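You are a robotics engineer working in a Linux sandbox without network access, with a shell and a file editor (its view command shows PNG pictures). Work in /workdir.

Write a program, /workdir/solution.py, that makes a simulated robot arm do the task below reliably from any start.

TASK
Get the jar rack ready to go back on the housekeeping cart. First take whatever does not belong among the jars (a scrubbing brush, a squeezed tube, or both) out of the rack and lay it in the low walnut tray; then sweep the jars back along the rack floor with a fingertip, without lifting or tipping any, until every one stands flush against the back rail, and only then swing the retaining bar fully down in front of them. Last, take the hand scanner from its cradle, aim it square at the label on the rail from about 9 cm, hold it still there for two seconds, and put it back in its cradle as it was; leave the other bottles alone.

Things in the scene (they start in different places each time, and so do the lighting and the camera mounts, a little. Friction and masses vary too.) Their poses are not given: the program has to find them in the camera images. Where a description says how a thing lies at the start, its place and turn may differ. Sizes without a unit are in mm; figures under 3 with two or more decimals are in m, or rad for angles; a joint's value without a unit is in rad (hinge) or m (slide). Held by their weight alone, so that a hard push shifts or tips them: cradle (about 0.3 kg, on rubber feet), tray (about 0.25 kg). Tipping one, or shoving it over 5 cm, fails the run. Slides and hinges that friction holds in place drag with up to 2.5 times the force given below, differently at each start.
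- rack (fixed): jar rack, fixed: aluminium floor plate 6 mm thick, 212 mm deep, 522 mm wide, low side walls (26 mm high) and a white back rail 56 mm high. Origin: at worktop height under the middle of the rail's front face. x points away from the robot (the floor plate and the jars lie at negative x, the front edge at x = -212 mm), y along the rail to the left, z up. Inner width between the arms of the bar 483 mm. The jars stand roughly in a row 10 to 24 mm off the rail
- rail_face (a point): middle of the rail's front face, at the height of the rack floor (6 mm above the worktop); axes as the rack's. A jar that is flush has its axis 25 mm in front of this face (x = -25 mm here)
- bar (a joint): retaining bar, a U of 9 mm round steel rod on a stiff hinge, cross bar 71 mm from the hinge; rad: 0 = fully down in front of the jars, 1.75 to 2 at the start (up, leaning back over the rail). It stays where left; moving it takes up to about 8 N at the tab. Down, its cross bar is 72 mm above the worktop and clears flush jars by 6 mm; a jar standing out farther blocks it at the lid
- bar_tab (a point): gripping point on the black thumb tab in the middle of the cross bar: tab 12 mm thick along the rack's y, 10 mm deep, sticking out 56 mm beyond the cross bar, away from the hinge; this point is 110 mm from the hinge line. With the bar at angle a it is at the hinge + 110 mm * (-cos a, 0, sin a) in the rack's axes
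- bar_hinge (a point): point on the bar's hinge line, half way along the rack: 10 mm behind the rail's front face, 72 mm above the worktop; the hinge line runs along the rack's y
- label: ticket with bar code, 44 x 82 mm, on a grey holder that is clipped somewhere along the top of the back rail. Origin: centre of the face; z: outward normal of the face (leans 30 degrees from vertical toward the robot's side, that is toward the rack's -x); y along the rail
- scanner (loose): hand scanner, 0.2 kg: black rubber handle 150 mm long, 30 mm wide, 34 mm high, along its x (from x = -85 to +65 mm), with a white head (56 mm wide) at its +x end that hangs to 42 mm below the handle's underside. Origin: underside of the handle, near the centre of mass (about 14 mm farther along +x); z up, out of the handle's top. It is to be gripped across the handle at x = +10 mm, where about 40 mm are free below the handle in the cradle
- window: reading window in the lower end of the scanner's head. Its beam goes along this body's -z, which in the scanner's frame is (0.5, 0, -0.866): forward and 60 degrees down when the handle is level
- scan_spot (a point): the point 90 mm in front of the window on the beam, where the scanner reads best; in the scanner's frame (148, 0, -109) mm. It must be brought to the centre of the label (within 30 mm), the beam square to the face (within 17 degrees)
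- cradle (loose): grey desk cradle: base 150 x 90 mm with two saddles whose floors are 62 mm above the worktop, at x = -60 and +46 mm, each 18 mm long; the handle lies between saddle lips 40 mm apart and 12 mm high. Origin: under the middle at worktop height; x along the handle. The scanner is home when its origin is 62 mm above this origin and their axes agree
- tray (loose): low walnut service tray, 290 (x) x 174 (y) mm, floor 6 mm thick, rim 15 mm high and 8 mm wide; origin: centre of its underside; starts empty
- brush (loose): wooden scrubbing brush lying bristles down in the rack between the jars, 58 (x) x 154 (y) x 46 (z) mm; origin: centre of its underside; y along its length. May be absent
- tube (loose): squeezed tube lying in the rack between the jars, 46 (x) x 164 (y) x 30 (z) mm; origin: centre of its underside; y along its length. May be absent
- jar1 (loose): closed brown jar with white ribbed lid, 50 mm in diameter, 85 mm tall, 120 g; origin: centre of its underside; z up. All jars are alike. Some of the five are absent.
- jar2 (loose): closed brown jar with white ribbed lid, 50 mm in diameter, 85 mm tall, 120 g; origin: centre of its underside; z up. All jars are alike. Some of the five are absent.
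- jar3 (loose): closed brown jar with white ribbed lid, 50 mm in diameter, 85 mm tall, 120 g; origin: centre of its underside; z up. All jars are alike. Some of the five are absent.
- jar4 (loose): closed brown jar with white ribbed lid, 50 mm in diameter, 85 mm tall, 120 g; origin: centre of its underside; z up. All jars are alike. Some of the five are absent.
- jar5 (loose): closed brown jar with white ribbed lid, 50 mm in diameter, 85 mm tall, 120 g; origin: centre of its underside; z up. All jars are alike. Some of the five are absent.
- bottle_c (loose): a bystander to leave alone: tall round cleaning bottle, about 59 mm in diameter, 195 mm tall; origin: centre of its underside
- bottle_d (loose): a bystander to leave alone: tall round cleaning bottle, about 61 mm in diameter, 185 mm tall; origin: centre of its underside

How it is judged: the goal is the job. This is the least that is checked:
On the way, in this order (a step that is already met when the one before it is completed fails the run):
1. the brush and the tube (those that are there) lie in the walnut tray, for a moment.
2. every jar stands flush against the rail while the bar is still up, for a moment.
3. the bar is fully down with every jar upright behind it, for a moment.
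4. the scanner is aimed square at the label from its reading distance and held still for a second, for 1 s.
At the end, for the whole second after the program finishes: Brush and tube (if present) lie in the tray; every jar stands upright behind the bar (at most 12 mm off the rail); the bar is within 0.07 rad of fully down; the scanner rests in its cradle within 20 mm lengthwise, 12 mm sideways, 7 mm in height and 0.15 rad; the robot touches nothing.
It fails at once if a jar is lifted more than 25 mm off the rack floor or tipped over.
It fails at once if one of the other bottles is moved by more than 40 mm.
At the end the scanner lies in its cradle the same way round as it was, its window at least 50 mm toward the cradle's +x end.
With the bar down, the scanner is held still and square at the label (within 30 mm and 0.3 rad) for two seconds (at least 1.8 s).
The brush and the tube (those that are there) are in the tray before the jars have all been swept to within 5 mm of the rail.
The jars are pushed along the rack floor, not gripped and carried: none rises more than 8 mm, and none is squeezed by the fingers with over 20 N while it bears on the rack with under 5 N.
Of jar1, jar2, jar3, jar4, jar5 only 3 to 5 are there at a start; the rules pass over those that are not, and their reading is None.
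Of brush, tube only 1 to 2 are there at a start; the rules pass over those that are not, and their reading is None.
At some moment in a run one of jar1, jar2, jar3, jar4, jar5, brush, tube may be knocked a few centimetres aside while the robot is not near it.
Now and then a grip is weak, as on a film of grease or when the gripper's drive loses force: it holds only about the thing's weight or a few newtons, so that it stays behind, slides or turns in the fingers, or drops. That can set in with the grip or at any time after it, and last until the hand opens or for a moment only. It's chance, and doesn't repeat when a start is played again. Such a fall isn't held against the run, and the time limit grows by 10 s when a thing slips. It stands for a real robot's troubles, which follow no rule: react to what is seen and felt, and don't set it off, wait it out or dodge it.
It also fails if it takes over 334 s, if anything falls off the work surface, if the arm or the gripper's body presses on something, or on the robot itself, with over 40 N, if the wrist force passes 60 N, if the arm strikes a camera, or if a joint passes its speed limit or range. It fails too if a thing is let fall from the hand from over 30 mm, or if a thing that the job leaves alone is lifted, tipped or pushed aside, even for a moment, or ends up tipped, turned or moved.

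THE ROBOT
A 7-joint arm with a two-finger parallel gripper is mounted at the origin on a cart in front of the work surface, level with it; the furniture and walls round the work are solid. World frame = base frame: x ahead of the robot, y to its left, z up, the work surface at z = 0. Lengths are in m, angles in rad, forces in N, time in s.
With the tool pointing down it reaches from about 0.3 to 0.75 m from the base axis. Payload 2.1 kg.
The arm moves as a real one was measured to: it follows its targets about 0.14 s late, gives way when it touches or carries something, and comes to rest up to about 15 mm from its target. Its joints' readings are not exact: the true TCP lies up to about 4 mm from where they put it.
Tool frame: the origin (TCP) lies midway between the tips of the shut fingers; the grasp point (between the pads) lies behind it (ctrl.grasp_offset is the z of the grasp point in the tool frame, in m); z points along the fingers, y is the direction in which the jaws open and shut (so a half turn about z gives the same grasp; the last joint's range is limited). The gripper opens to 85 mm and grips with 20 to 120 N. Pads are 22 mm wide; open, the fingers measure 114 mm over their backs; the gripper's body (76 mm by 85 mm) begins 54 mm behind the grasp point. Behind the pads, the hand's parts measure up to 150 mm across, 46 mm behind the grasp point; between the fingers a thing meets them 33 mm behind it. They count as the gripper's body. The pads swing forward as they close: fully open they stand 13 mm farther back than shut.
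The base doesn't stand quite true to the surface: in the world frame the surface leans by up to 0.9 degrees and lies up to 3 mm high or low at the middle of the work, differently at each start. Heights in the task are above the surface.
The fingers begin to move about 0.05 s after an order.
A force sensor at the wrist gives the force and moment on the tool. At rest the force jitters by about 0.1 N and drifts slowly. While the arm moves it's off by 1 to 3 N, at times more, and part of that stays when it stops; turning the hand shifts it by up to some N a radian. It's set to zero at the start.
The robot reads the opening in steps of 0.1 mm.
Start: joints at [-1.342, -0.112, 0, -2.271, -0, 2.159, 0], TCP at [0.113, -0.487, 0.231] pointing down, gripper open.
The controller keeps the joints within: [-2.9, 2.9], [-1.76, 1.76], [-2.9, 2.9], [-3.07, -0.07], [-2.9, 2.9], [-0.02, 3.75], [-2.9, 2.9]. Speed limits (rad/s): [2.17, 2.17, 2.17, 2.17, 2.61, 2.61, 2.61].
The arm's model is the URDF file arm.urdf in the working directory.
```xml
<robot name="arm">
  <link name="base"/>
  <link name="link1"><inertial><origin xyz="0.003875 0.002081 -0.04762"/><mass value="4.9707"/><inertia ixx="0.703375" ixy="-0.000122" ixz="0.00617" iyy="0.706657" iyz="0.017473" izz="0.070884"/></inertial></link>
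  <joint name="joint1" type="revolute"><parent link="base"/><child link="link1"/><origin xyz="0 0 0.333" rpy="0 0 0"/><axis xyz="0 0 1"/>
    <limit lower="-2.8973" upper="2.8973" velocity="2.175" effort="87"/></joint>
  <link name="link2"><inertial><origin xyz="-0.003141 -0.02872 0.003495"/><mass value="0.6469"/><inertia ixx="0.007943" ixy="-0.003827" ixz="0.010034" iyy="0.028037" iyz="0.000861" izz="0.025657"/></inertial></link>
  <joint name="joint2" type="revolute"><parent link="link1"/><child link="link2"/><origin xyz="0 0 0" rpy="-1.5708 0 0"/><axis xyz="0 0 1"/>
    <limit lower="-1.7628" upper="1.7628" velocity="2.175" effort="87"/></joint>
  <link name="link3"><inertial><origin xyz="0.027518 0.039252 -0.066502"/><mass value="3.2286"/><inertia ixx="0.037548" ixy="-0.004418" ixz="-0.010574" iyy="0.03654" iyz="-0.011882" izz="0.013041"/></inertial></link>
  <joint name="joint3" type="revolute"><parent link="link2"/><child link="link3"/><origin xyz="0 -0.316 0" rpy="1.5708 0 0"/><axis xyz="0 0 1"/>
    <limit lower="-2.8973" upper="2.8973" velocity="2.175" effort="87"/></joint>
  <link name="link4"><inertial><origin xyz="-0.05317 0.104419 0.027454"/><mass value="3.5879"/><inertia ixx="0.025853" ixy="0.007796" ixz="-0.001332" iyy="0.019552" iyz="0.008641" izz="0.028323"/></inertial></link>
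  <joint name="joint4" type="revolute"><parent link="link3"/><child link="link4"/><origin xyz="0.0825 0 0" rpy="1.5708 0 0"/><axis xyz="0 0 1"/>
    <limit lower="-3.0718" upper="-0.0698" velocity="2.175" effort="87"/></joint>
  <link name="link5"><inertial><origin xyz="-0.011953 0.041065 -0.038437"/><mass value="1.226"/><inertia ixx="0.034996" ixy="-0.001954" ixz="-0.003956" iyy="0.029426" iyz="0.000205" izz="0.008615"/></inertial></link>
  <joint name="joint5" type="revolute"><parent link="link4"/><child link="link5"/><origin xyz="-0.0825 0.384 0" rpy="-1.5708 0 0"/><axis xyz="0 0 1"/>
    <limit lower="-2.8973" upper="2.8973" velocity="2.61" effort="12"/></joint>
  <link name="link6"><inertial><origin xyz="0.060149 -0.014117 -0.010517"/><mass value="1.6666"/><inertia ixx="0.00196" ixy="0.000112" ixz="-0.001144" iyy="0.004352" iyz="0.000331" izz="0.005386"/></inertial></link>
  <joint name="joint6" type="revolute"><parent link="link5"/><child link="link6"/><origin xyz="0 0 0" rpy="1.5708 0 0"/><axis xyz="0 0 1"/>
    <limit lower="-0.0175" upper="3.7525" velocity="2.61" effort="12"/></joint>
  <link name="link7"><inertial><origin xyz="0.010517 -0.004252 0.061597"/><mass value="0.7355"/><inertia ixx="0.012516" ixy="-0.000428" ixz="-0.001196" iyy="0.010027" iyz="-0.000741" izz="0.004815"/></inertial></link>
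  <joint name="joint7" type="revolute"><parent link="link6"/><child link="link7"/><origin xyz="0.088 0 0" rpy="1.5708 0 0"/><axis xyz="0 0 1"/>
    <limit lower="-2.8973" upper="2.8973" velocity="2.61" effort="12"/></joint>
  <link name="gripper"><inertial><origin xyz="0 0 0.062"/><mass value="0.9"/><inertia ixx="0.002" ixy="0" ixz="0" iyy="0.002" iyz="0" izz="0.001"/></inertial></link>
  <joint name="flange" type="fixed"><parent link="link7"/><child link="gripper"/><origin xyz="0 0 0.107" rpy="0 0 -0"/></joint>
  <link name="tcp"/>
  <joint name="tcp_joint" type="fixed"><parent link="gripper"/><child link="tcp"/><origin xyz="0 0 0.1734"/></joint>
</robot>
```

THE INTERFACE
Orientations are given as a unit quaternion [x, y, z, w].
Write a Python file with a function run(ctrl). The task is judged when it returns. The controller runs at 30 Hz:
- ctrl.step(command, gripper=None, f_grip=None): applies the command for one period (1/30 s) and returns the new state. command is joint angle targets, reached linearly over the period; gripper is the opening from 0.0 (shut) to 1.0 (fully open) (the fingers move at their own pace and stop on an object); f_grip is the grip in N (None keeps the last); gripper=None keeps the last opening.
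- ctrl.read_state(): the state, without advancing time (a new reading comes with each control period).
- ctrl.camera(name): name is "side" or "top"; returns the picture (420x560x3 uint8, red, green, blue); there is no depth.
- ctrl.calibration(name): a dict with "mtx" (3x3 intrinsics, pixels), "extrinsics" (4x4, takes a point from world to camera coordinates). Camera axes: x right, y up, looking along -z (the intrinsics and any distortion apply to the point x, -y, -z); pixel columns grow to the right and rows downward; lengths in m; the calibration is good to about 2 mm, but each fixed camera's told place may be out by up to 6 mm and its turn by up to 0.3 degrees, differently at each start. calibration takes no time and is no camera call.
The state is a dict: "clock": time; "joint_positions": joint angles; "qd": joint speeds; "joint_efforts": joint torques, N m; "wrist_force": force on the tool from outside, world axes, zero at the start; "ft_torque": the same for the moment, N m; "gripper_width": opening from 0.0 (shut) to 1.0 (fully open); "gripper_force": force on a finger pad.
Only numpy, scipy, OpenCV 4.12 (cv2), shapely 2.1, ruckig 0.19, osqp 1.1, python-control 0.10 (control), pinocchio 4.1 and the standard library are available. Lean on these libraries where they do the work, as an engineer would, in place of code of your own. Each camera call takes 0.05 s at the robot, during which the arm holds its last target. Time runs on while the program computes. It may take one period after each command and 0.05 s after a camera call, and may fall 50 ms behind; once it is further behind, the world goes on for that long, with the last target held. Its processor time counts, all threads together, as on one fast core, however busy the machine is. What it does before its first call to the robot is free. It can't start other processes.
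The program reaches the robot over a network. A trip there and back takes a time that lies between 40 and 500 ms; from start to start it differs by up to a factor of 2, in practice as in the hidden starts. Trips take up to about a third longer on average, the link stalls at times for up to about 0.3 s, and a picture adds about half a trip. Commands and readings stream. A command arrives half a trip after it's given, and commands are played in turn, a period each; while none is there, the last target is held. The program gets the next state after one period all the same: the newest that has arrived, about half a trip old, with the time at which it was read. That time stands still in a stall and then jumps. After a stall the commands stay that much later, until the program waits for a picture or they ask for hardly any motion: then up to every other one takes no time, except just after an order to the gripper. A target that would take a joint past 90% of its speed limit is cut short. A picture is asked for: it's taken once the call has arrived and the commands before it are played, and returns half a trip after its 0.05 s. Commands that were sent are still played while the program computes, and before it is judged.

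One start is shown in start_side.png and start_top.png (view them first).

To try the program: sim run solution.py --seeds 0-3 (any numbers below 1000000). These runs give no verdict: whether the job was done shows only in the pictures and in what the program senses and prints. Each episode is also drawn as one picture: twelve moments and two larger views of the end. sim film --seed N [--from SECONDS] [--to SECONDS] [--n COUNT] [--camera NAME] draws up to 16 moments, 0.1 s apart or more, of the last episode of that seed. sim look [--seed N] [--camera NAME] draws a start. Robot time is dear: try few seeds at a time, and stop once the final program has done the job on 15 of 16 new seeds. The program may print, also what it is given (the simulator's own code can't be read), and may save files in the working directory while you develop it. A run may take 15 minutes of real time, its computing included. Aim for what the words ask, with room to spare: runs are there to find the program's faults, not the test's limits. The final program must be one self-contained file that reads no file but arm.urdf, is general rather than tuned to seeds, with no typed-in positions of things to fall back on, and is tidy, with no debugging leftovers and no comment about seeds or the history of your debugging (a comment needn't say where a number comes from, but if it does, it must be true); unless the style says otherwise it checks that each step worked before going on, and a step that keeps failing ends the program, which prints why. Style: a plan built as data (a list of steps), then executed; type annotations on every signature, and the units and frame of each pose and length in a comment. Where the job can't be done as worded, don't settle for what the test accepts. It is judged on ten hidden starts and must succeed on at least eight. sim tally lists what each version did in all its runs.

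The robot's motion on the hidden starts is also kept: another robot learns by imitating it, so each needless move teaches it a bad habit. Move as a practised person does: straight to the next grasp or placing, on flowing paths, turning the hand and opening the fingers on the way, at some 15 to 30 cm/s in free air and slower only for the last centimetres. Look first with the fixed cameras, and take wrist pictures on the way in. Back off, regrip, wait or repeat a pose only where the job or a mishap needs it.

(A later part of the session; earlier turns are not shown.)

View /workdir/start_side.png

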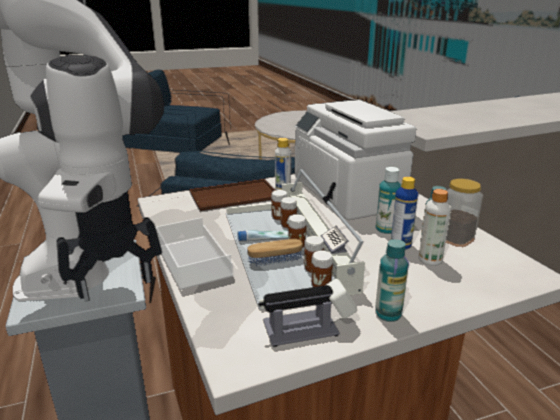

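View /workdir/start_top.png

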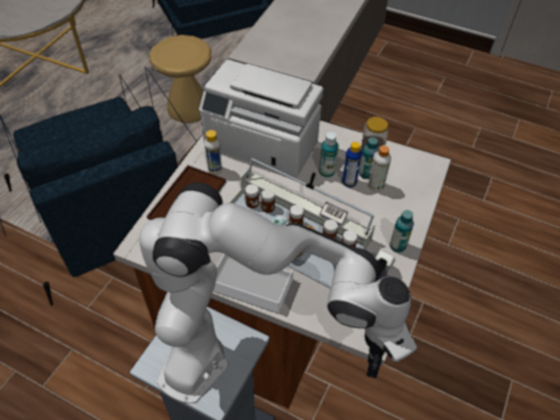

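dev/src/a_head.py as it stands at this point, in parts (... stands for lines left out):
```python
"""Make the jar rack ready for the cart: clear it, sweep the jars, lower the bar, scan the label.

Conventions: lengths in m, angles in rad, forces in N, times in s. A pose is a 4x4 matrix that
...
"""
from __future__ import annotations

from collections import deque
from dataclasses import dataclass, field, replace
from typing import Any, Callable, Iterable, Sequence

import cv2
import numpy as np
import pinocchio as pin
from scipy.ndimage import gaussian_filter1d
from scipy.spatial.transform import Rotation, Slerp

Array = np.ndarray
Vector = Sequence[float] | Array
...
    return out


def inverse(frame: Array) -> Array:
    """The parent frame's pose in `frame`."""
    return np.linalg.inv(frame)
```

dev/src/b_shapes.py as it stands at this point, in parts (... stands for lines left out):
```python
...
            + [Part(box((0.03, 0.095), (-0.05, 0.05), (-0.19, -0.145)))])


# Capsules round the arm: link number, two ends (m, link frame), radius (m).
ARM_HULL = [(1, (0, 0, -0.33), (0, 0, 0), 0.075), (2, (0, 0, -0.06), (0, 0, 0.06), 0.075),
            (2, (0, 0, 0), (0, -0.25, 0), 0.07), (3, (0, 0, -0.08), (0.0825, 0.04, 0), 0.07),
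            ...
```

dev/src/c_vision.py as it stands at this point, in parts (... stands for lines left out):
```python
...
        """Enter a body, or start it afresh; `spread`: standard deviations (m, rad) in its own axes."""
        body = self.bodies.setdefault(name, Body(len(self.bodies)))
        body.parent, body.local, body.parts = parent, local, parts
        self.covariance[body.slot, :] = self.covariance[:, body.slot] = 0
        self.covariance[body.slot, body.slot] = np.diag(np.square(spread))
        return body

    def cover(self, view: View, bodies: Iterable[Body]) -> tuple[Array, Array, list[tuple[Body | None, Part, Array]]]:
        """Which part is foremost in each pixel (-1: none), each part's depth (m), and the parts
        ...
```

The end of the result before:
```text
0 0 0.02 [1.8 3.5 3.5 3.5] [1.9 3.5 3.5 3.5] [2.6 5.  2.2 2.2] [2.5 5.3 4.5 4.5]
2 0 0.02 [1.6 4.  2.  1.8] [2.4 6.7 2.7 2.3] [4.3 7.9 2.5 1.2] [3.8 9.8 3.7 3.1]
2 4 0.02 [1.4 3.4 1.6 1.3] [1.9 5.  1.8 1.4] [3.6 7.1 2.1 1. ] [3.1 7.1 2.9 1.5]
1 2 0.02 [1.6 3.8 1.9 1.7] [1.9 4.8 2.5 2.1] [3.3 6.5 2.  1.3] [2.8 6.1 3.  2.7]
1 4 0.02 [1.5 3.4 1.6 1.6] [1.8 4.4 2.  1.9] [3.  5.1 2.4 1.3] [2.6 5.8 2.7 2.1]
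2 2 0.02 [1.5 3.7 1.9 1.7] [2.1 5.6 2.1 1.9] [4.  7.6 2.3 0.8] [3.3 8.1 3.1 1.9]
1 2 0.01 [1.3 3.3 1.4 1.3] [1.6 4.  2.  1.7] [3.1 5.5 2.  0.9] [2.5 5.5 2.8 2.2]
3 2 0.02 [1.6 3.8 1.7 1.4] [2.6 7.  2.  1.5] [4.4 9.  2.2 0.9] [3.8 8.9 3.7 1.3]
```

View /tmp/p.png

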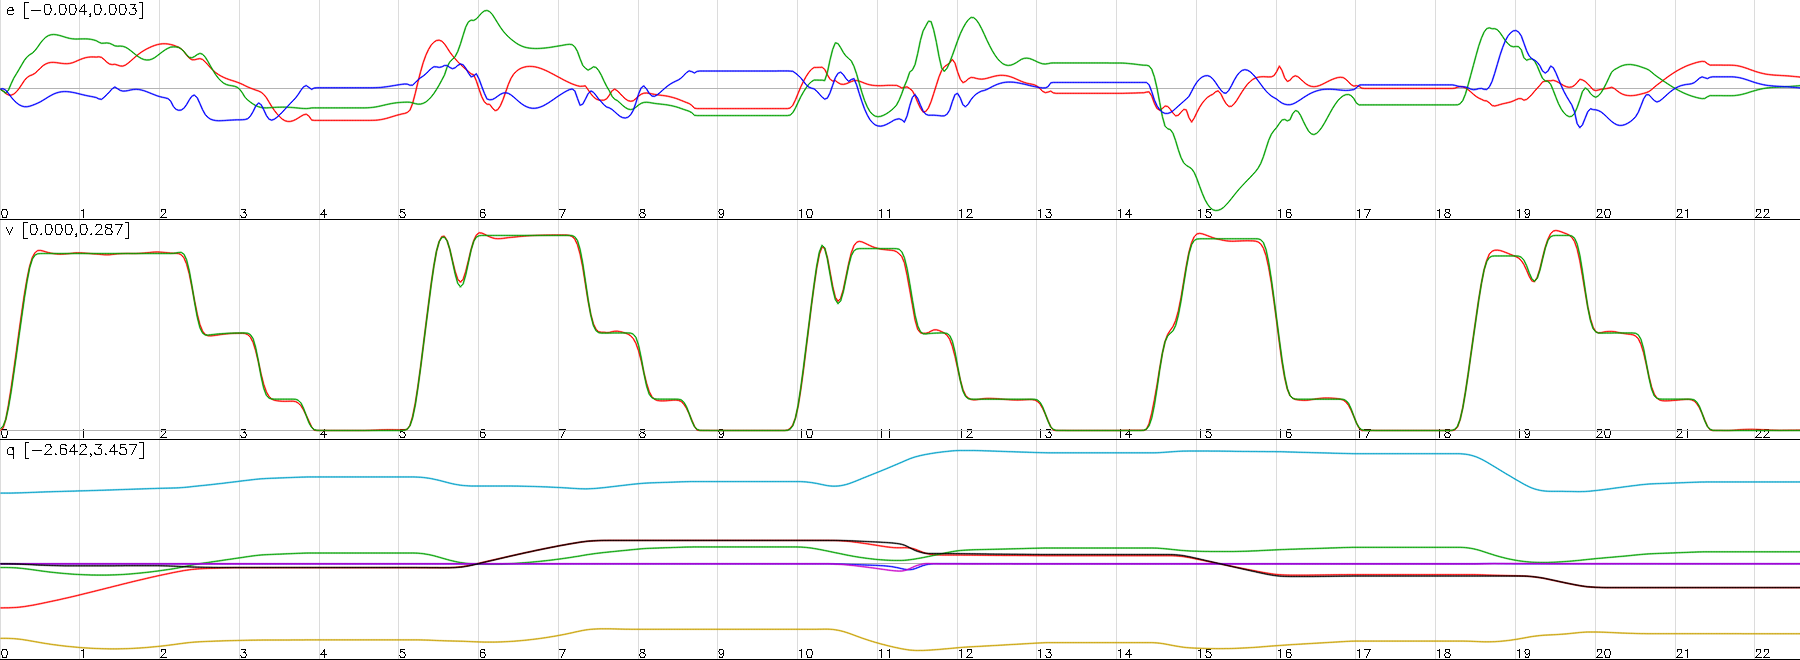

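```bash
cd /workdir/dev; python - <<'E'
p='src/e_arm.py'; s=open(p).read()
s=s.replace("GI * DT","1.2 * DT").replace("LAM * error) / V0","3 * error) / 0.012").replace("GI, LAM, V0 = 2.0, 4.0, 0.02\n","")
s=s.replace("deque([np.zeros(3)] * 3, maxlen=3)","deque([np.zeros(3)] * 12, maxlen=12)").replace("return np.mean(self.forces, axis=0)","return np.mean(list(self.forces)[-3:], axis=0)")
s=s.replace('''    def relax(self)''','''    def feeler(self, first_leg: int, limit: float, direction: Vector | None = None) -> Callable[[int], bool]:
        """A condition for `move`: from `first_leg` on, the force has changed by `limit` (N), along
        `direction` (world) if one is given."""
        zero: list[Array] = []

        def felt(leg: int) -> bool:
            if leg < first_leg:
                return False
            if not zero:
                zero.append(np.median(self.forces, axis=0))
            change = self.force - zero[0]
            return bool((np.linalg.norm(change) if direction is None else change @ direction) > limit)

        return felt

    def set_fingers(self, opening: float, grip: float | None = None) -> None:
        """Open or close to `opening` (m), gripping with `grip` (N), and wait until the fingers stop."""
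        self.opening, self.grip = opening, grip or self.grip
        self.wait(1.5, lambda: abs(self.width - opening) < 0.002
                  or (opening < self.width and self.state["gripper_force"] > 0.3 * self.grip))

    def relax(self)''')
open(p,'w').write(s)
p='src/a_head.py'; s=open(p).read()
s=s.replace("from typing","from functools import lru_cache, partial\nfrom typing").replace("from scipy.spatial.transform import Rotation, Slerp\n","from shapely import MultiPoint, Polygon\n").replace("from collections import deque","from collections import Counter, deque")
open(p,'w').write(s)
p='src/b_shapes.py'; s=open(p).read()
s=s.replace('''# Capsules round''','''@lru_cache
def hand_cloud(opening: float) -> Array:
    """Points (m, tool frame) all over the gripper at an opening (m), for judging clearances."""
    chords = [share * part.points + (1 - share) * part.points[:, None]
              for part in hand_parts(opening) for share in (0.1, 0.25, 0.4, 0.5)]
    cells = np.rint(np.vstack([chord.reshape(-1, 3) for chord in chords]) / 0.003).astype(int)
    return 0.003 * cells[np.unique(cells @ (1, 256, 65536), return_index=True)[1]]


# Capsules round''')
s+='''@dataclass(frozen=True)
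class Stray:
    """A thing that does not belong in the rack. Lengths in m, in its frame (x along its length)."""
    size: tuple[float, float, float]
    grip_x: float  # where to take it
    tip_height: float  # of the TCP above its underside when taken
    opening: float  # of the fingers on the way down
    least_score: float  # for it to count as seen

    @property
    def corners(self) -> Array:
        """Corners of the box round it."""
        length, width, height = self.size
        return box((-length / 2, length / 2), (-width / 2, width / 2), (0, height))


# The low tube goes first, so that the fingers that lay the brush beside it stay above it.
STRAYS = {"tube": Stray((0.164, 0.046, 0.030), -0.012, 0.002, 0.064, 0.42),
          "brush": Stray((0.154, 0.058, 0.046), 0.0, 0.013, 0.082, 0.35)}


'''
open(p,'w').write(s)
E
cat > src/d_eyes.py <<'E'
class Eyes:
    """Finds the things of this job in the pictures and keeps track of them in a `Scene`."""
    STANDING = (0.02, 0.02, 0, 0, 0, 0.3)  # spread (m, rad) of a thing on a known surface
    JAR_SPREAD = (0.01, 0.01, 0, 0, 0, 0)
    JAR_SCORE = 0.35
    REACH = grid(np.arange(0.25, 0.8, 0.01), np.arange(-0.55, 0.55, 0.01), [0])  # m, worktop frame
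    JAR_PLACES = grid(np.arange(-0.185, -0.02, 0.005), span(0.23, 0.005), [RACK_FLOOR])  # m, rack frame

    def __init__(self, ctrl: Any, kinematics: Kinematics) -> None:
        self.ctrl, self.kinematics, self.scene = ctrl, kinematics, Scene()
        self.intrinsics: dict[str, Array] = {}
        self.white: dict[str, Array] = {}
        self.views: list[View] = []
        self.jars: list[Body] = []
        for name in CAMERAS:
            told = ctrl.calibration(name)
            self.intrinsics[name] = np.asarray(told["mtx"])
            mount = inverse(np.diag([1.0, -1, -1, 1]) @ told["extrinsics"])
            self.scene.put(name, None, mount, [0.003] * 3 + [0.0025] * 3)
        # The worktop's frame is the world's but for a small lean and rise.
        pivot = np.array([0.5, 0, 0])  # m, world: the middle of the arm's reach
        lean = self.scene.put("lean", None, pose(pivot), (0, 0, 0.002, 0.008, 0.008, 0))
        self.worktop = self.scene.put("worktop", lean, pose(-pivot), np.zeros(6))

    def __getitem__(self, name: str) -> Body:
        return self.scene.bodies[name]

    def capture(self, cameras: Sequence[str] = CAMERAS) -> None:
        """Take new pictures, and enter the hand where the joints say it is."""
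        pictures = {name: self.ctrl.camera(name) for name in cameras}
        state = self.ctrl.read_state()
        q = np.asarray(state["joint_positions"])
        self.scene.put("hand", None, self.kinematics.tool(q), [0.0012] * 3 + [0.003] * 3,
                       hand_parts(min(state["gripper_width"], 1.0) * FULL_OPENING))
        links = self.kinematics.links(q)
        arm = [apply(links[number - 1], capsule(a, b, radius)) for number, a, b, radius in ARM_HULL]
        self.views = []
        for name, picture in pictures.items():
            view = View(self[name], self.intrinsics[name], {}, arm)
            if name not in self.white:
                colours = sample(picture, view.project(self.REACH[None])[0])[0].astype(np.float32)
                rank = np.argsort(colours.sum(1))
                self.white[name] = colours[rank[int(0.75 * len(rank)):int(0.95 * len(rank))]].mean(0)
            view.looks = looks_of(picture, self.white[name])
            self.views.append(view)

    def refine(self, *bodies: Body) -> None:
        """Fit the hand and the given bodies to the latest pictures."""
        self.scene.fit(self.views, [self["hand"], *bodies])

    def polish(self, body: Body, views: Sequence[View], yaws: Vector = (-0.06, 0, 0.06)) -> float:
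        """Search finely round a body's present place; returns the score."""
        place = body.local[:3, 3].copy()
        turns = [pose(yaw=yaw) @ shifted(body.local, -place) for yaw in yaws]
        return self.scene.search(views, body, place + grid(span(0.008, 0.002), span(0.008, 0.002), [0]), turns)

    def locate(self, name: str, parent: Body, places: Array, turns: Sequence[Array], least: float,
               views: Sequence[View] | None = None) -> bool:
        """Search for a standing thing among places (m) and turns in `parent`'s frame; False, and the
        thing is left out of the scene, if nothing scores `least`."""
        body = self.scene.put(name, parent, pose(), self.STANDING, SHAPES[name])
        self.scene.search(views or self.views, body, places, turns)
        score = self.polish(body, views or self.views)
        LOG(name, score)
        if score < least:
            body.parts = ()
        return bool(body.parts)

    def find_rack(self) -> None:
        """Find the rack by the tab of its raised bar and by its long edges."""
        scene, views = self.scene, self.views
        tab = scene.put("bar", self.worktop, pose(), np.zeros(6), SHAPES["bar"])
        rack = scene.put("rack", self.worktop, pose(), self.STANDING, SHAPES["rack"])
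        places = grid(np.arange(0.45, 0.85, 0.004), np.arange(-0.25, 0.25, 0.005), [0])
        tab_scores, best = scene.scores(views, tab, places, [pose(HINGE, pitch=1.87)])[0], (0.0, pose())
        for _ in range(3):
            place = places[tab_scores.argmax()]
            edges = scene.search(views, rack, place + grid(span(0.018, 0.002), [0], [0]), yawed(span(0.3, 0.015)))
            best = max(best, (tab_scores.max() * edges, rack.local), key=lambda entry: entry[0])
            LOG('rack', tab_scores.max(), edges)
            tab_scores[np.linalg.norm(places - place, axis=1) < 0.03] = 0
            if tab_scores.max() < 1.25 * best[0]:
                break
        if best[0] < 0.1:
            raise StepFailed("the rack is not to be seen")
        rack.local = best[1]
        self.find_bar(np.arange(1.7, 2.06, 0.04))

    def find_bar(self, angles: Vector) -> float:
        """Find the bar among `angles` (rad); returns the score."""
        bar = self.scene.put("bar", self["rack"], pose(), (0, 0, 0, 0, 0.1, 0), SHAPES["bar"])
        score = self.scene.search(self.views, bar, np.array([HINGE]), [pose(pitch=angle) for angle in angles])
        LOG('bar', score)
        return score

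    def find_label(self) -> None:
        """Find the label along the rail."""
        label = self.scene.put("label", self["rack"], pose(), (0.001, 0.01, 0.001, 0, 0, 0), SHAPES["label"])
        places = LABEL_SEAT + grid(span(0.002, 0.002), span(0.2, 0.002), [0])
        score = self.scene.search(self.views, label, places, [pose(pitch=-np.pi / 6)])
        LOG('label', score)
        if score < 0.15:
            raise StepFailed("the label is not to be seen")

    def find_jars(self) -> None:
        """Count and find the jars on the rack floor, the plainest first."""
        for jar in self.jars:
            jar.parts = ()
        self.jars, scores = [], None
        for _ in range(8):
            jar = self.scene.put(f"jar{len(self.jars)}", self["rack"], pose(), self.JAR_SPREAD, SHAPES["jar"])
            if scores is None:
                scores = self.scene.scores(self.views, jar, self.JAR_PLACES, [pose()])[0]
            jar.local = pose(self.JAR_PLACES[scores.argmax()])
            score = self.polish(jar, self.views, [0])
            LOG('jar', score)
            seen = score >= self.JAR_SCORE
            scores[np.linalg.norm(self.JAR_PLACES - jar.local[:3, 3], axis=1) < (0.045 if seen else 0.015)] = 0
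            if seen:
                self.jars.append(jar)
            else:
                jar.parts = ()
            if len(self.jars) == 5 or scores.max() < 0.6 * self.JAR_SCORE:
                break

    def find_cradle(self, views: Sequence[View]) -> None:
        """Find the cradle by the scanner in it."""
        if not self.locate("scanner", self.worktop, self.REACH + (0, 0, SADDLE_HEIGHT), yawed(span(0.45, 0.15)), 0.25, views):
            raise StepFailed("the scanner is not to be seen")
        under = shifted(self["scanner"].local, (0, 0, -SADDLE_HEIGHT))
        cradle = self.scene.put("cradle", self.worktop, under, self.STANDING, SHAPES["cradle"])
        self.scene.put("scanner", cradle, pose((0, 0, SADDLE_HEIGHT)), (0.002, 0.001, 0, 0, 0, 0.01), SHAPES["scanner"])

    def survey(self) -> None:
        """The first look: find everything. The arm at rest hides the cradle from the top camera."""
        self.capture()
        self.scene.fit(self.views, [self["hand"]], (6, 4, 2), keep=False)
        self.find_rack()
        self.find_label()
        floor = grid(np.arange(-0.18, -0.07, 0.007), span(0.21, 0.007), [RACK_FLOOR])
        self.locate("brush", self["rack"], floor, yawed(span(0.45, 0.15)), STRAYS["brush"].least_score)
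        self.find_jars()
        self.locate("tube", self["rack"], floor, yawed(grid(span(0.3, 0.15), (0, np.pi)).sum(1)), STRAYS["tube"].least_score)
        if not self.locate("tray", self.worktop, self.REACH, yawed(span(0.3, 0.1)), 0.2):
            raise StepFailed("the tray is not to be seen")
        self.find_cradle(self.views[:1])
        self.scene.fit(self.views, list(self.scene.bodies.values()), (4, 3, 2, 1.5))

    def check(self, body: Body, places: Array, yaws: Vector, least: float) -> bool | None:
        """Compare a loose thing's believed place with other places (m, its parent's frame) and
        turns (rad from its own), and move it there if it plainly shows better.

        True: it is seen. None: it is hidden, and left as believed. False: it is gone.
        """
        believed = body.local
        here, best = self.polish(body, self.views, [0]), body.local
        there = 0.0
        if here < least + 0.1:
            turns = [pose(yaw=yaw) @ shifted(believed, -believed[:3, 3]) for yaw in yaws]
            self.scene.search(self.views, body, places, turns)
            there = self.polish(body, self.views, (-0.06, 0, 0.06) if len(yaws) > 1 else [0])
        LOG('check', [n for n, b in self.scene.bodies.items() if b is body][0], here, there)
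        if there > max(least, here + 0.1):
            return True
        body.local = best if here > 0.7 * least else believed
        return True if here > 0.7 * least else None if here > 0.1 else False

    def check_jars(self, jars: Iterable[Body]) -> list[Body]:
        """Find these jars again, in case one was knocked; returns those that are seen."""
        seen = []
        for jar in jars:
            free = np.linalg.norm(self.JAR_PLACES - jar.local[:3, 3], axis=1) < 0.09
            for other in self.jars:
                if other is not jar:
                    free &= np.linalg.norm(self.JAR_PLACES - other.local[:3, 3], axis=1) > 1.8 * JAR_RADIUS
            if self.check(jar, self.JAR_PLACES[free], [0], self.JAR_SCORE):
                self.scene.loosen(jar, self.JAR_SPREAD)
                seen.append(jar)
        return seen

    def check_stray(self, name: str) -> bool | None:
        """Find the brush or the tube again near its believed place (see `check`)."""
        body = self[name]
        near = body.local[:3, 3] + grid(span(0.07, 0.007), span(0.07, 0.007), [0])
        seen = self.check(body, near, span(0.6, 0.15), STRAYS[name].least_score)
        if seen:
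            self.scene.loosen(body, self.STANDING)
        return seen

    def find_fallen(self, name: str, rests: Sequence[Array], least: float) -> bool:
        """Search all the worktop for a thing lying in one of the `rests` (poses on the worktop)."""
        turns = [turn @ rest for rest in rests for turn in yawed(np.arange(0, 2 * np.pi, 0.2))]
        if not self.locate(name, self.worktop, self.REACH + (0, 0, RACK_FLOOR), turns, least):
            return False
        self.scene.loosen(self[name], (0.01, 0.01, 0.01, 0.2, 0.2, 0.2))
        self.scene.fit(self.views, [self[name]], (4, 3, 2, 1.5))
        return True


E
python - <<'E'
p='src/c_vision.py'; s=open(p).read()
s=s.replace('''        self.covariance[body.slot, :] = self.covariance[:, body.slot] = 0
        self.covariance[body.slot, body.slot] = np.diag(np.square(spread))
        return body
''','''        self.loosen(body, spread)
        return body

    def loosen(self, body: Body, spread: Vector) -> None:
        """Forget how well a body's pose in its parent's frame was known."""
        self.covariance[body.slot, :] = self.covariance[:, body.slot] = 0
        self.covariance[body.slot, body.slot] = np.diag(np.square(spread))

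    def attach(self, body: Body, parent: Body, world: Array, spread: Vector) -> None:
        """Hand a body over to a new parent, at the pose `world`."""
        body.parent, body.local = parent, inverse(parent.world) @ world
        self.loosen(body, spread)
''')
open(p,'w').write(s)
p='src/a_head.py'; s=open(p).read()
s=s.replace('''def inverse(''','''def yawed(yaws: Vector) -> list[Array]:
    """Pure turns about z (rad)."""
    return [pose(yaw=yaw) for yaw in yaws]


def inverse(''')
open(p,'w').write(s)
E
cat > src/f_skills.py <<'E'
# -------------------------------------------------------------------------------------- skills

UP = np.array([0.0, 0.0, 1.0])
CRUISE = 0.15  # m, world: TCP height at which the hand, and a stray in it, pass over the jars
PUSH_LEAN, PUSH_HEIGHT = 0.45, 0.012  # rad; m, of the TCP above the rack floor: too low to tip a jar
FINGERTIP = (0.011, 0.0, 0.0)  # m, tool frame: the edge of the shut fingers that does the pushing
FLUSH, HELD_IN = 0.004, 0.011  # m, largest gap between a jar and the rail with the bar up and down


class Robot:
    """The skills of the job. Each acts, looks and so updates the scene; the tests read the scene."""

    def __init__(self, ctrl: Any, kinematics: Kinematics) -> None:
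        self.arm, self.eyes = Arm(ctrl, kinematics), Eyes(ctrl, kinematics)
        self.scene = self.eyes.scene
        self.grasp_point = np.array([0, 0, ctrl.grasp_offset])  # m, tool frame
        self.way_out: list[Waypoint] = []  # leads the hand clear; the next move begins with it
        self.strays: list[str] = []
        self.lost: set[str] = set()
        self.swept: set[Body] = set()
        self.surveyed = self.counted = self.scanned = self.inspected = False

    def look(self, cameras: Sequence[str] = CAMERAS) -> None:
        """Take pictures."""
        self.eyes.capture(cameras)
        self.arm.late = 0.0

    def go(self, waypoints: Sequence[Waypoint], until: Callable[[int], bool] | None = None) -> bool:
        """Leave the last place and move on through `waypoints` in one go; see `Arm.move`."""
        lead, self.way_out = self.way_out, []
        return self.arm.move([*lead, *waypoints], until and (lambda leg: until(leg - len(lead))))

    def leave_upward(self, height: float = CRUISE) -> None:
        """Plan to leave straight up, to `height` (m, world)."""
        here = self.arm.target
        self.way_out = [Waypoint(shifted(here, UP * max(height - here[2, 3], 0.01)), FAST, 0.06)]

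    def rise(self) -> None:
        """Go the way out now."""
        if self.way_out:
            self.go([])

    def reach_down(self, grasp: Array, opening: float, height: float = CRUISE) -> None:
        """Come down from `height` (m, world) to `grasp` (world) with the fingers at `opening` (m)."""
        path = [Waypoint(shifted(grasp, UP * max(height - grasp[2, 3], 0.07)), FAST, 0.06, opening),
                Waypoint(shifted(grasp, UP * 0.018), NEAR), Waypoint(grasp, SLOW)]
        if self.go(path, self.arm.feeler(1, 8.0, UP)):
            self.arm.relax()
            if self.arm.tool[2, 3] > grasp[2, 3] + 0.005:
                self.leave_upward(height)
                raise StepFailed("a finger landed on something")

    def clearance(self, tool: Array, opening: float, jars: Iterable[Body]) -> float:
        """Room (m, at most 0.03) between the hand at `tool` (world), or above that, and the jars."""
        room = 0.03
        for jar in jars:
            points = apply(inverse(jar.world) @ tool, hand_cloud(opening))
            gaps = np.maximum(np.hypot(points[:, 0], points[:, 1]) - JAR_RADIUS, points[:, 2] - JAR_HEIGHT)
            room = min(room, gaps.min())
        return room

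    def dropped(self) -> bool:
        """The fingers have shut on nothing."""
        return self.arm.width < 0.005

    # The first look

    def survey(self) -> None:
        """Find everything with both cameras."""
        self.eyes.survey()
        self.strays = [name for name in STRAYS if self.eyes[name].parts]
        if not self.strays:
            raise StepFailed("neither brush nor tube is to be seen")
        self.surveyed = True

    # Brush and tube

    def footprint(self, name: str, world: Array) -> Polygon:
        """Outline (m, tray frame) of a stray at the pose `world`."""
        return MultiPoint(apply(inverse(self.eyes["tray"].world) @ world, STRAYS[name].corners)[:, :2]).convex_hull

    @staticmethod
    def tray_outline(inset: float) -> Polygon:
        """The tray's outline (m, tray frame), drawn in by `inset` (m)."""
        half_x, half_y = TRAY_SIZE[0] / 2 - inset, TRAY_SIZE[1] / 2 - inset
        return MultiPoint(grid((-half_x, half_x), (-half_y, half_y))).convex_hull

    def in_tray(self, name: str) -> bool:
        """The stray lies within the tray's rim, or there is no such thing here."""
        if name not in self.strays:
            return True
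        return name not in self.lost and self.tray_outline(0).contains(self.footprint(name, self.eyes[name].world))

    def stray_grasp(self, name: str) -> Array:
        """Tool pose (world) across a stray, as near its best place as the jars beside it allow."""
        stray, world = STRAYS[name], self.eyes[name].world
        options = []
        for offset in span(0.04, 0.005):
            tip = apply(world, (stray.grip_x + offset, 0, stray.size[2] / 2))
            tip[2] += stray.tip_height - stray.size[2] / 2
            outward = np.arctan2(tip[1], tip[0])
            grasp = hand_pose(tip, outward + (heading(world) - outward + np.pi / 2) % np.pi - np.pi / 2)
            options.append((min(self.clearance(grasp, stray.opening, self.eyes.jars), 0.009) - 0.1 * abs(offset), grasp))
        return max(options, key=lambda option: option[0])[1]

    def tray_slot(self, name: str) -> Array:
        """Pose (world) in which to lay a stray: lengthwise in the tray, with room all round."""
        tray, body = self.eyes["tray"].world, self.eyes[name]
        rim = self.tray_outline(TRAY_RIM).exterior
        others = [other for other in self.strays if other != name]
        if all(self.in_tray(other) for other in others):
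            places = grid(span(0.05, 0.01), span(0.048, 0.004))
            taken = [self.footprint(other, self.eyes[other].world) for other in others]
        else:
            toward_rack = np.sign(apply(inverse(tray), self.eyes["rack"].world[:3, 3])[1])
            places, taken = np.array([(0, toward_rack * (0.064 - STRAYS[name].size[1] / 2))]), []
        lying = pose(yaw=heading(tray) - heading(self.arm.target)) @ shifted(body.world, -body.world[:3, 3])
        lying = shifted(pose(yaw=(heading(tray) - heading(lying) + np.pi / 2) % np.pi - np.pi / 2) @ lying, (0, 0, 0))
        corners = apply(lying, STRAYS[name].corners)
        lying = shifted(lying, -np.r_[corners[:, :2].mean(0), corners[:, 2].min()])

        def merit(place: Array) -> float:
            outline = self.footprint(name, shifted(lying, apply(tray, (*place, 0))))
            room = [rim.distance(outline)] + [outline.distance(other) - 0.012 - 20 * outline.intersection(other).area
                                              for other in taken]
            return min(*room, 0.04) - 0.02 * np.linalg.norm(place)

        return shifted(lying, apply(tray, (*max(places, key=merit), TRAY_FLOOR)))

    def stow(self, name: str) -> None:
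        """Take the brush or the tube and lay it in the tray."""
        arm, eyes, stray, body = self.arm, self.eyes, STRAYS[name], self.eyes[name]
        if name in self.lost:
            self.look_for(name)
            return
        grasp = self.stray_grasp(name)
        self.reach_down(grasp, stray.opening)
        arm.set_fingers(0, 40)
        self.look()
        eyes.refine(eyes["rack"], eyes["tray"])
        if self.dropped():
            self.let_go(stray.opening)
            raise StepFailed("the fingers shut on nothing")
        # The fingers have centred the thing and turned it into line.
        held = inverse(arm.tool) @ body.world
        turn = pose(yaw=-((heading(held) + np.pi / 2) % np.pi - np.pi / 2))
        held = turn @ held
        held[1, 3] -= apply(held, (0, 0, stray.size[2] / 2))[1]
        body.local = inverse(body.parent.world) @ arm.tool @ held
        slot = self.tray_slot(name)
        lift, lay = shifted(arm.target, UP * (CRUISE - arm.target[2, 3])), slot @ inverse(held)
        path = [Waypoint(lift, FAST, 0.045), Waypoint(shifted(lay, UP * (CRUISE - lay[2, 3])), FAST, 0.1),
                Waypoint(shifted(lay, UP * 0.012), NEAR), Waypoint(shifted(lay, UP * -0.006), SLOW)]
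        landed, release = arm.feeler(2, 5.0, UP), min(arm.width + 0.016, FULL_OPENING)
        arm.yielding = UP[None]
        arm.move(path, lambda leg: self.dropped() or (landed(leg) and arm.tool[2, 3] < lay[2, 3] + 0.008)
                 or np.linalg.norm(arm.force) > 20)
        if self.dropped():
            self.let_go(stray.opening)
            raise StepFailed("it slipped from the fingers")
        self.let_go(release)
        self.scene.attach(body, eyes["tray"], slot, eyes.STANDING)
        self.look()
        self.take_stock()

    def let_go(self, opening: float, height: float = CRUISE) -> None:
        """Stop pressing, open to `opening` (m) and plan to leave up to `height` (m, world)."""
        self.arm.relax()
        self.arm.set_fingers(opening)
        self.leave_upward(height)

    def look_for(self, name: str) -> None:
        """Take the arm out of the cameras' way, over the tray, and search for a fallen stray."""
        tray = self.eyes["tray"].world
        self.go([Waypoint(hand_pose(tray[:3, 3] + UP * 0.2, heading(tray)))])
        self.look()
        self.eyes.refine(*self.eyes.check_jars(self.eyes.jars))
        _, width, height = STRAYS[name].size
        rests = [pose()] + [pose((0, 0, lift), roll=roll) @ pose((0, 0, -height / 2)) for roll, lift in
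                            ((np.pi / 2, width / 2), (-np.pi / 2, width / 2), (np.pi, height / 2)) if name == "brush"]
        if not self.eyes.find_fallen(name, rests, 0.8 * STRAYS[name].least_score):
            raise StepFailed("it is nowhere to be seen")
        self.lost.discard(name)

    def take_stock(self) -> None:
        """Find the loose things again in the latest pictures; count the jars if the rack is clear."""
        eyes = self.eyes
        seen = {name: eyes.check_stray(name) for name in self.strays if name not in self.lost}
        self.lost |= {name for name in seen if seen[name] is False}
        if not self.counted and all(map(self.in_tray, self.strays)):
            eyes.find_jars()
            eyes.find_label()
            self.counted, jars = len(eyes.jars) >= 3, [*eyes.jars, eyes["label"], eyes["cradle"], eyes["scanner"]]
        else:
            jars = eyes.check_jars(eyes.jars)
        eyes.refine(eyes["rack"], *jars, *(eyes[name] for name in seen if seen[name]))

    # Jars

    @staticmethod
    def gap(jar: Body) -> float:
        """Distance (m) between a jar and the rail."""
        return -jar.local[0, 3] - JAR_RADIUS

    def loose_jars(self) -> list[Body]:
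        """The jars that have not been felt against the rail, or have left it since."""
        limit = HELD_IN if self.bar_down() else FLUSH
        return [jar for jar in self.eyes.jars if jar not in self.swept or self.gap(jar) > limit]

    def pushing(self, tip: Vector, direction: Array) -> Array:
        """Tool pose (world) with the fingertip at `tip` (x, y: m, rack frame), facing `direction`."""
        rack = self.eyes["rack"].world
        tool = hand_pose(apply(rack, (*tip, RACK_FLOOR + PUSH_HEIGHT)), heading(rack) + np.arctan2(direction[1], direction[0]), PUSH_LEAN)
        return shifted(tool, -(tool[:3, :3] @ FINGERTIP) * (1, 1, 0))

    def push_line(self, jar: Body) -> tuple[Array, Array, Array]:
        """Where the fingertip meets a jar, where it is when the jar meets the rail (m, rack frame),
        and the direction between: straight back, unless another jar or the bar's arm is in the way."""
        start = jar.local[:2, 3]
        ahead = np.array([other.local[1, 3] for other in self.eyes.jars if other.local[0, 3] > start[0]] + [np.inf])
        lanes = start[1] + span(0.06, 0.002)
        free = lanes[(np.abs(lanes[:, None] - ahead).min(1) > 2 * JAR_RADIUS - 0.002) & (np.abs(lanes) < 0.214)]
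        aside = free[np.abs(free - start[1]).argmin()] - start[1] if len(free) else 0.0
        depth = max(self.gap(jar), 0.002)
        angle = np.clip(np.arctan2(aside, depth), -0.6, 0.6)
        direction = np.array([np.cos(angle), np.sin(angle)])
        meet = start - JAR_RADIUS * direction
        return meet, meet + direction * self.gap(jar) / direction[0], direction

    def next_jar(self) -> Body:
        """The next jar along the row that the hand can push home without brushing another."""
        here = apply(inverse(self.eyes["rack"].world), self.arm.target[:3, 3])[1]
        jars = sorted(self.loose_jars(), key=lambda jar: jar.local[1, 3])
        if abs(jars[-1].local[1, 3] - here) < abs(jars[0].local[1, 3] - here):
            jars.reverse()

        def room(jar: Body) -> float:
            _, home, direction = self.push_line(jar)
            return min(self.clearance(self.pushing(home, direction), 0.0, set(self.eyes.jars) - {jar}), 0.005)

        return max(jars, key=room)

    def push(self, jar: Body) -> None:
        """Push one jar back with the fingertip until the rail is felt."""
        arm, rack = self.arm, self.eyes["rack"].world
        meet, home, direction = self.push_line(jar)
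        behind = meet - 0.022 * direction
        tip = apply(inverse(rack) @ arm.target, FINGERTIP)
        if self.way_out or tip[2] > 0.05:
            start = self.pushing(behind, direction)
            path = [Waypoint(shifted(self.pushing(behind - (0.03, 0), direction), UP * (CRUISE - 0.035)), FAST, 0.06, 0.0),
                    Waypoint(start, NEAR, 0.012)]
        else:
            low, high = sorted((tip[1], behind[1]))
            lane = min(behind[0], *(other.local[0, 3] - JAR_RADIUS - 0.018 for other in self.eyes.jars
                                    if low - 0.045 < other.local[1, 3] < high + 0.045))
            path = [Waypoint(self.pushing((lane, y), direction), FAST, 0.018) for y in (tip[1], behind[1])]
        path += [Waypoint(self.pushing(meet - 0.004 * direction, direction), NEAR),
                 Waypoint(self.pushing(home - min(0.004, self.gap(jar)) * direction, direction), 0.06),
                 Waypoint(self.pushing(home + 0.03 * direction, direction), 0.035)]
        forward = rack[:3, :2] @ direction
        bumped, stopped = arm.feeler(1, 10.0), arm.feeler(len(path) - 2, 4.5, -forward)

        def felt(leg: int) -> bool:
            if leg >= len(path) - 2:
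                arm.yielding = forward[None]
            return stopped(leg) or bumped(leg)

        met = self.go(path, felt)
        point = apply(arm.tool, FINGERTIP)
        beyond = (apply(inverse(rack), point)[:2] - home) @ direction
        LOG('push', self.gap(jar), jar.local[1, 3], met, beyond, arm.force)
        arm.relax()
        if not met or abs(beyond) > 0.007:
            self.leave_pushing()
            raise StepFailed("the rail was not felt behind the jar where it should be")
        self.scene.touch(self.eyes["rack"], point, rack[:3, 0], beyond * direction[0], 0.0015)
        jar.local = pose((-JAR_RADIUS, home[1] + JAR_RADIUS * direction[1], RACK_FLOOR))
        self.swept.add(jar)

    def leave_pushing(self) -> None:
        """Plan to leave the jars backward and up."""
        here, rack = self.arm.target, self.eyes["rack"].world
        self.way_out = [Waypoint(shifted(here, rack[:3, :3] @ (-0.03, 0, 0.01)), FAST, 0.025),
                        Waypoint(shifted(here, rack[:3, :3] @ (-0.035, 0, CRUISE - 0.02)), FAST, 0.07)]

    def sweep(self) -> None:
        """Push the jars home one after the other, with a glance at the rest after each."""
        if not self.counted:
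            raise StepFailed("fewer than three jars are to be seen")
        if self.bar_angle() < 1.3:
            self.grip_tab()
            self.swing_bar(1.7)
        for _ in self.loose_jars():
            self.push(self.next_jar())
            if not self.loose_jars():
                break
            self.look(["side"])
            self.eyes.refine(*self.eyes.check_jars(self.loose_jars()))
        self.leave_pushing()

    # Bar

    def bar_angle(self) -> float:
        """The bar's angle (rad)."""
        bar = self.eyes["bar"].local
        return float(np.arctan2(bar[0, 2], bar[0, 0]))

    def bar_down(self) -> bool:
        """The bar is fully down."""
        return self.bar_angle() < 0.05

    def tab_grasp(self, angle: float) -> Array:
        """Tool pose (world) that holds the tab with the bar at `angle` (rad)."""
        rack = self.eyes["rack"].world
        tool = hand_pose(apply(rack @ pose(HINGE, pitch=angle), (-TAB_GRIP, 0, 0)), heading(rack), 0.55 - 0.06 * angle)
        return tool @ pose(-self.grasp_point)

    def grip_tab(self) -> None:
        """Take hold of the bar's tab."""
        grasp = self.tab_grasp(self.bar_angle())
        before = grasp @ pose((0, 0, -0.055)) if self.bar_angle() < 1.3 else shifted(grasp, grasp[:3, :3] @ (-0.06, 0, -0.03))
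        path = [Waypoint(before, FAST, 0.05, 0.045), Waypoint(0.8 * grasp + 0.2 * before, NEAR), Waypoint(grasp, 0.06)]
        self.way_out = self.way_out[:1] + [Waypoint(w.pose, w.speed, w.blend, 0.045) for w in self.way_out[1:]]
        if self.go(path, self.arm.feeler(1, 10.0)):
            self.arm.relax()
            self.way_out = [Waypoint(before)]
            raise StepFailed("a finger struck something on the way to the tab")
        self.arm.set_fingers(0, 25)
        if self.dropped():
            self.release_tab()
            raise StepFailed("the fingers missed the tab")

    def release_tab(self) -> None:
        """Open the fingers and plan to leave the tab backward and up."""
        self.let_go(0.04)
        back = self.arm.target @ pose((0, 0, -0.06))
        self.way_out = [Waypoint(shifted(back, UP * max(CRUISE - back[2, 3], 0)), FAST, 0.06)]

    def swing_bar(self, goal: float) -> None:
        """Swing the gripped bar to `goal` (rad), or to its stop if that is 0, and let go."""
        arm, hinge = self.arm, self.eyes["rack"].world @ pose(HINGE)
        start, sense = self.bar_angle(), np.sign(goal - self.bar_angle())
        angles = np.arange(start, goal - 0.1 * sense, 0.15 * sense)[1:]
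        path = [Waypoint(self.tab_grasp(angle), NEAR) for angle in (*angles, goal - 0.06 * sense)]
        path.append(Waypoint(self.tab_grasp(goal or -0.3), SLOW))
        zero, drag = np.median(arm.forces, axis=0), 0.0
        track: deque[tuple[float, float]] = deque(maxlen=7)  # time, angle

        def stalled(leg: int) -> bool:
            """Lends the arm most of the force the stiff hinge takes; true once the bar stands still."""
            nonlocal drag
            x, _, z = apply(inverse(hinge) @ arm.tool, self.grasp_point)
            angle = np.arctan2(z, -x)
            tangent = sense * hinge[:3, :3] @ (np.sin(angle), 0, np.cos(angle))
            if leg < len(path) - 2:
                drag += 0.25 * (np.clip((zero - arm.force) @ tangent, 0, 24) - drag)
            arm.load = 0.85 * drag * tangent
            if not track or arm.state["clock"] > track[-1][0]:
                track.append((arm.state["clock"], angle))
            still = len(track) == track.maxlen and abs(track[-1][1] - track[0][1]) < 0.008
            return (still and leg >= min(3, len(path) - 1)) or self.dropped() or np.linalg.norm(arm.force - zero) > 38

        arm.yielding = np.eye(3)
        stopped = arm.move(path, stalled)
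        reached, slipped = track[-1][1], self.dropped()
        LOG('bar', stopped, reached, drag, arm.force - zero, arm.width)
        self.release_tab()
        if slipped or (not goal and (not stopped or reached > 0.06)):
            self.eyes["bar"].local = pose(HINGE, pitch=max(reached, 0.1))
            raise StepFailed("the tab slipped from the fingers" if slipped or not stopped else "the bar is blocked")
        self.eyes["bar"].local = pose(HINGE, pitch=reached if goal else 0.0)

    def lower_bar(self) -> None:
        """Swing the bar down, provided the jars are seen to be flush still."""
        self.grip_tab()
        self.look()
        self.eyes.refine(*self.eyes.check_jars(self.eyes.jars))
        LOG('gaps', [round(self.gap(j) * 1e3, 1) for j in self.eyes.jars])
        if self.loose_jars():
            self.release_tab()
        else:
            self.swing_bar(0.0)

    # Scanner

    def holding_scanner(self) -> bool:
        """The scanner is in the hand."""
        return self.eyes["scanner"].parent is self.eyes["hand"]

    def home(self) -> Array:
        """The scanner's pose (world) when it lies in its cradle."""
        return self.eyes["cradle"].world @ pose((0, 0, SADDLE_HEIGHT))

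    def scanner_home(self) -> bool:
        """The scanner lies in its cradle."""
        off = inverse(self.home()) @ self.eyes["scanner"].world
        return (not self.holding_scanner() and "scanner" not in self.lost
                and bool(np.all(np.abs(off[:3, 3]) < (0.012, 0.008, 0.005))) and np.linalg.norm(pin.log3(off[:3, :3])) < 0.1)

    def take_scanner(self) -> None:
        """Grip the scanner across its handle."""
        arm, eyes, scanner = self.arm, self.eyes, self.eyes["scanner"]
        grasp = scanner.world @ pose((0.012, 0, 0.015), roll=np.pi) @ pose(-self.grasp_point)
        self.reach_down(grasp, 0.065)
        arm.set_fingers(0, 70)
        if self.dropped():
            self.let_go(0.065)
            raise StepFailed("the fingers missed the handle")
        self.look()
        self.scene.loosen(eyes["cradle"], (0.002, 0.002, 0, 0, 0, 0.02))
        self.scene.loosen(scanner, (0.002, 0.003, 0, 0, 0, 0.02))
        eyes.refine(eyes["cradle"], scanner)
        held = inverse(eyes["hand"].world) @ scanner.world
        LOG('held', held[:3, 3], heading(held), 'in cradle', scanner.local[:3, 3])
        self.scene.attach(scanner, eyes["hand"], eyes["hand"].world @ pose((held[0, 3], 0, held[2, 3]), roll=np.pi), np.zeros(6))
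        self.way_out = [Waypoint(shifted(arm.target, UP * 0.02), NEAR), Waypoint(shifted(arm.target, UP * 0.11), FAST, 0.06)]

    def see_scanner_in_hand(self) -> None:
        """Measure how the scanner sits between the fingers, in case it has slid or turned."""
        scanner = self.eyes["scanner"]
        self.look(["side"])
        believed, pivot = scanner.local, self.grasp_point
        turns = [pose(pivot, pitch=pitch) @ pose(-pivot) @ believed for pitch in span(0.6, 0.06)]
        here = self.scene.scores(self.eyes.views, scanner, np.zeros((1, 3)), [believed]).max()
        there = self.scene.search(self.eyes.views, scanner, grid(span(0.02, 0.004), [0], span(0.028, 0.004)), turns)
        if there < here + 0.1:
            scanner.local = believed
        self.scene.loosen(scanner, (0.003, 0, 0.003, 0, 0.05, 0))
        self.eyes.refine(scanner)
        LOG('in hand', here, there, scanner.local[:3, 3], pin.log3(believed[:3, :3].T @ scanner.local[:3, :3]))

    def lose_scanner(self) -> None:
        """Note that the scanner has left the fingers."""
        self.scene.attach(self.eyes["scanner"], self.eyes["cradle"], self.home(), np.zeros(6))
        self.let_go(0.065)
        raise StepFailed("the scanner slipped from the fingers")

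    def scan(self) -> None:
        """Aim the scanner square at the label from its reading distance and hold it still."""
        arm, scanner = self.arm, self.eyes["scanner"]
        aim = self.eyes["label"].world @ pose(pitch=np.pi / 6) @ pose(-np.array(SCAN_SPOT))
        self.go([Waypoint(aim @ inverse(scanner.local))], lambda _: self.dropped())
        for seconds in (0.3, 2.0):
            if arm.wait(seconds, self.dropped):
                self.lose_scanner()
            self.see_scanner_in_hand()
            miss = inverse(aim) @ arm.tool @ scanner.local
            LOG('aim', apply(miss, SCAN_SPOT) - SCAN_SPOT, pin.log3(miss[:3, :3]))
            if np.linalg.norm(apply(miss, SCAN_SPOT) - SCAN_SPOT) > 0.014 or np.linalg.norm(pin.log3(miss[:3, :3])) > 0.12:
                raise StepFailed("the scanner has shifted in the fingers")
        self.scanned = True

    def return_scanner(self) -> None:
        """Lay the scanner in its cradle."""
        arm, scanner = self.arm, self.eyes["scanner"]
        lay = self.home() @ inverse(scanner.local)
        path = [Waypoint(shifted(lay, UP * 0.11), FAST, 0.07), Waypoint(shifted(lay, UP * 0.025), NEAR),
                Waypoint(shifted(lay, UP * -0.01), SLOW)]
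        landed = arm.feeler(1, 5.0, UP)
        self.go(path, lambda leg: landed(leg) or self.dropped())
        if self.dropped():
            self.lose_scanner()
        arm.relax()
        LOG('laid', (inverse(lay) @ arm.tool)[:3, 3])
        if arm.tool[2, 3] > lay[2, 3] + 0.006:
            self.way_out = [Waypoint(shifted(arm.target, UP * 0.03), NEAR)]
            raise StepFailed("the scanner did not go down between the saddle's lips")
        self.let_go(0.06)
        self.scene.attach(scanner, self.eyes["cradle"], self.home(), np.zeros(6))
        self.inspected = False

    # Looking things over

    def inspect(self) -> None:
        """Take the hand clear and look everything over."""
        eyes = self.eyes
        self.rise()
        self.look()
        if self.holding_scanner():
            self.see_scanner_in_hand()
            return
        self.take_stock()
        self.scene.loosen(eyes["scanner"], (0.01, 0.005, 0.005, 0.02, 0.05, 0.05))
        eyes.refine(eyes["scanner"], eyes["cradle"])
        believed = self.bar_angle()
        if eyes.find_bar(np.arange(0, 2.06, 0.05)) > 0.4:
            eyes.refine(eyes["bar"])
        else:
            eyes["bar"].local = pose(HINGE, pitch=believed)
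        self.inspected = True


E
cat > src/g_plan.py <<'E'
# ---------------------------------------------------------------------------------------- plan

@dataclass(frozen=True)
class Step:
    """One step of the job: `act` is tried, at most `tries` times, while `done` is false."""
    name: str
    act: Callable[[], None]
    done: Callable[[], bool]
    tries: int = 4


def make_plan(robot: Robot) -> list[Step]:
    """The job, in order."""
    return [
        Step("find everything", robot.survey, lambda: robot.surveyed, 2),
        *(Step(f"lay the {name} in the tray", partial(robot.stow, name), partial(robot.in_tray, name), 6) for name in STRAYS),
        Step("sweep the jars to the rail", robot.sweep, lambda: robot.counted and not robot.loose_jars(), 6),
        Step("swing the bar down", robot.lower_bar, robot.bar_down, 5),
        Step("take the scanner", robot.take_scanner,
             lambda: robot.holding_scanner() or (robot.scanned and robot.scanner_home())),
        Step("scan the label", robot.scan, lambda: robot.scanned),
        Step("put the scanner back", robot.return_scanner, robot.scanner_home),
        Step("look the job over", robot.inspect, lambda: robot.inspected),
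    ]


def execute(plan: Sequence[Step], robot: Robot) -> None:
    """Always work on the first step that is not done, so that one undone by a mishap is redone."""
    tries: Counter[str] = Counter()
    trouble: dict[str, str] = {}
    while step := next((step for step in plan if not step.done()), None):
        if tries[step.name] == step.tries:
            print(f"Stopped: could not {step.name}: {trouble.get(step.name, 'it does not stay done')}.")
            return
        tries[step.name] += 1
        print(f"{robot.arm.state['clock']:5.1f} s: {step.name}")
        try:
            step.act()
        except StepFailed as failure:
            trouble[step.name] = str(failure)
            print(f"{robot.arm.state['clock']:5.1f} s: failed: {failure}")
            if robot.surveyed:
                robot.inspect()
    print("Done: rack cleared, jars flush, bar down, label scanned, scanner back in its cradle.")


def run(ctrl: Any) -> None:
    """Entry point."""
    cv2.setNumThreads(1)
    kinematics = Kinematics()
    for opening in (0.0, *(stray.opening for stray in STRAYS.values())):
        hand_cloud(opening)
    robot = Robot(ctrl, kinematics)
    execute(make_plan(robot), robot)
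E
cat > build.py <<'E'
"""Concatenates the sources: solution.py (log lines removed) and dev/dbg.py (with recording)."""
import glob,re,os
os.chdir('/workdir')
src=''.join(open(f).read() for f in sorted(glob.glob('dev/src/*.py')))
open('solution.py','w').write(re.sub(r'(?m)^ *LOG\(.*\n','',src))
open('dev/dbg.py','w').write(src+open('dev/tail.txt').read())
E
cat > tail.txt <<'E'

import pickle, time, traceback
_line=[]
def LOG(*a):
    _line.append(' '.join(f'{x:.3f}' if isinstance(x,(float,np.floating)) else np.array2string(x,precision=4,suppress_small=True) if isinstance(x,np.ndarray) else str(x) for x in a))
_print=print; _text=[]
def print(*a):
    if _line: _text.append('        '+' | '.join(_line)); _line.clear()
    _text.append(' '.join(map(str,a))); _print(*a)
_run=run
def run(ctrl):
    rec=dict(steps=[],pics=[],cal={n:ctrl.calibration(n) for n in CAMERAS}); R=[]
    class C:
        grasp_offset=ctrl.grasp_offset
        calibration=staticmethod(ctrl.calibration); read_state=staticmethod(ctrl.read_state)
        def step(s,q,g,f):
            st=ctrl.step(q,g,f); rec['steps'].append((q.copy(),R[0].arm.wanted.copy(),g,st)); return st
        def camera(s,n):
            im=ctrl.camera(n); rec['pics'].append((n,im,ctrl.read_state(),len(rec['steps']))); return im
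    i0=Robot.__init__
    def init(s,*a): R.append(s); i0(s,*a)
    Robot.__init__=init
    f0=Scene.fit; rec['scenes']=[]
    def fit(s,views,wanted,*a,**k):
        f0(s,views,wanted,*a,**k)
        rec['scenes'].append((len(rec['pics']),len(views),{n:(b.world,bool(len(b.parts)),b.local) for n,b in s.bodies.items()}))
    Scene.fit=fit
    try: _run(C())
    except Exception: print(traceback.format_exc())
    print('end'); rec['text']=_text
    key=int(abs(rec['cal']['side']['extrinsics'][0,3])*1e7); _print('KEY',key)
    pickle.dump(rec,open(f'dev/data/run_{key}.pkl','wb'))
E
cat > go.sh <<'E'
#!/bin/bash
# usage: go.sh seeds [q]
cd /workdir; python dev/build.py; sim run dev/dbg.py --seeds $1 > /tmp/out.txt 2>&1
python - "$2" <<'P'
import re,os,pickle,sys
t=open('/tmp/out.txt').read()
for blk in re.split(r'(?m)^(?=seed \d+:)',t):
    m=re.match(r'seed (\d+):',blk); k=re.search(r'KEY (\d+)',blk)
    if not(m and k): print(blk); continue
    f=f'dev/data/r{m[1]}.pkl'; os.rename(f'dev/data/run_{k[1]}.pkl',f)
    print('\n'.join(l for l in blk.splitlines() if l.startswith('seed') or 'peaks' in l).replace('(forces smoothed over 0.04 s; joint_speed as a share of its limit)',''))
    T=pickle.load(open(f,'rb'))['text']
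    print('\n'.join(T) if not sys.argv[1] else '\n'.join(l for l in T if re.search('failed|Stopped|Done|Trace',l)))
P
E
chmod +x go.sh; sed -i "s/m.__dict__); return m/m.__dict__); m.L=[]; m.LOG=lambda *a: m.L.append(' '.join(f'{x:.2f}' if isinstance(x,(float,np.floating)) else str(x) for x in a)); return m/; s/' '.join(f'{a}:{b}' for a,b in e.log))/'|'.join(S.L)); S.L.clear()/; s/x,e.log/x,S.L/" vis.py; python vis.py $(seq 0 23) | cut -c1-260
```

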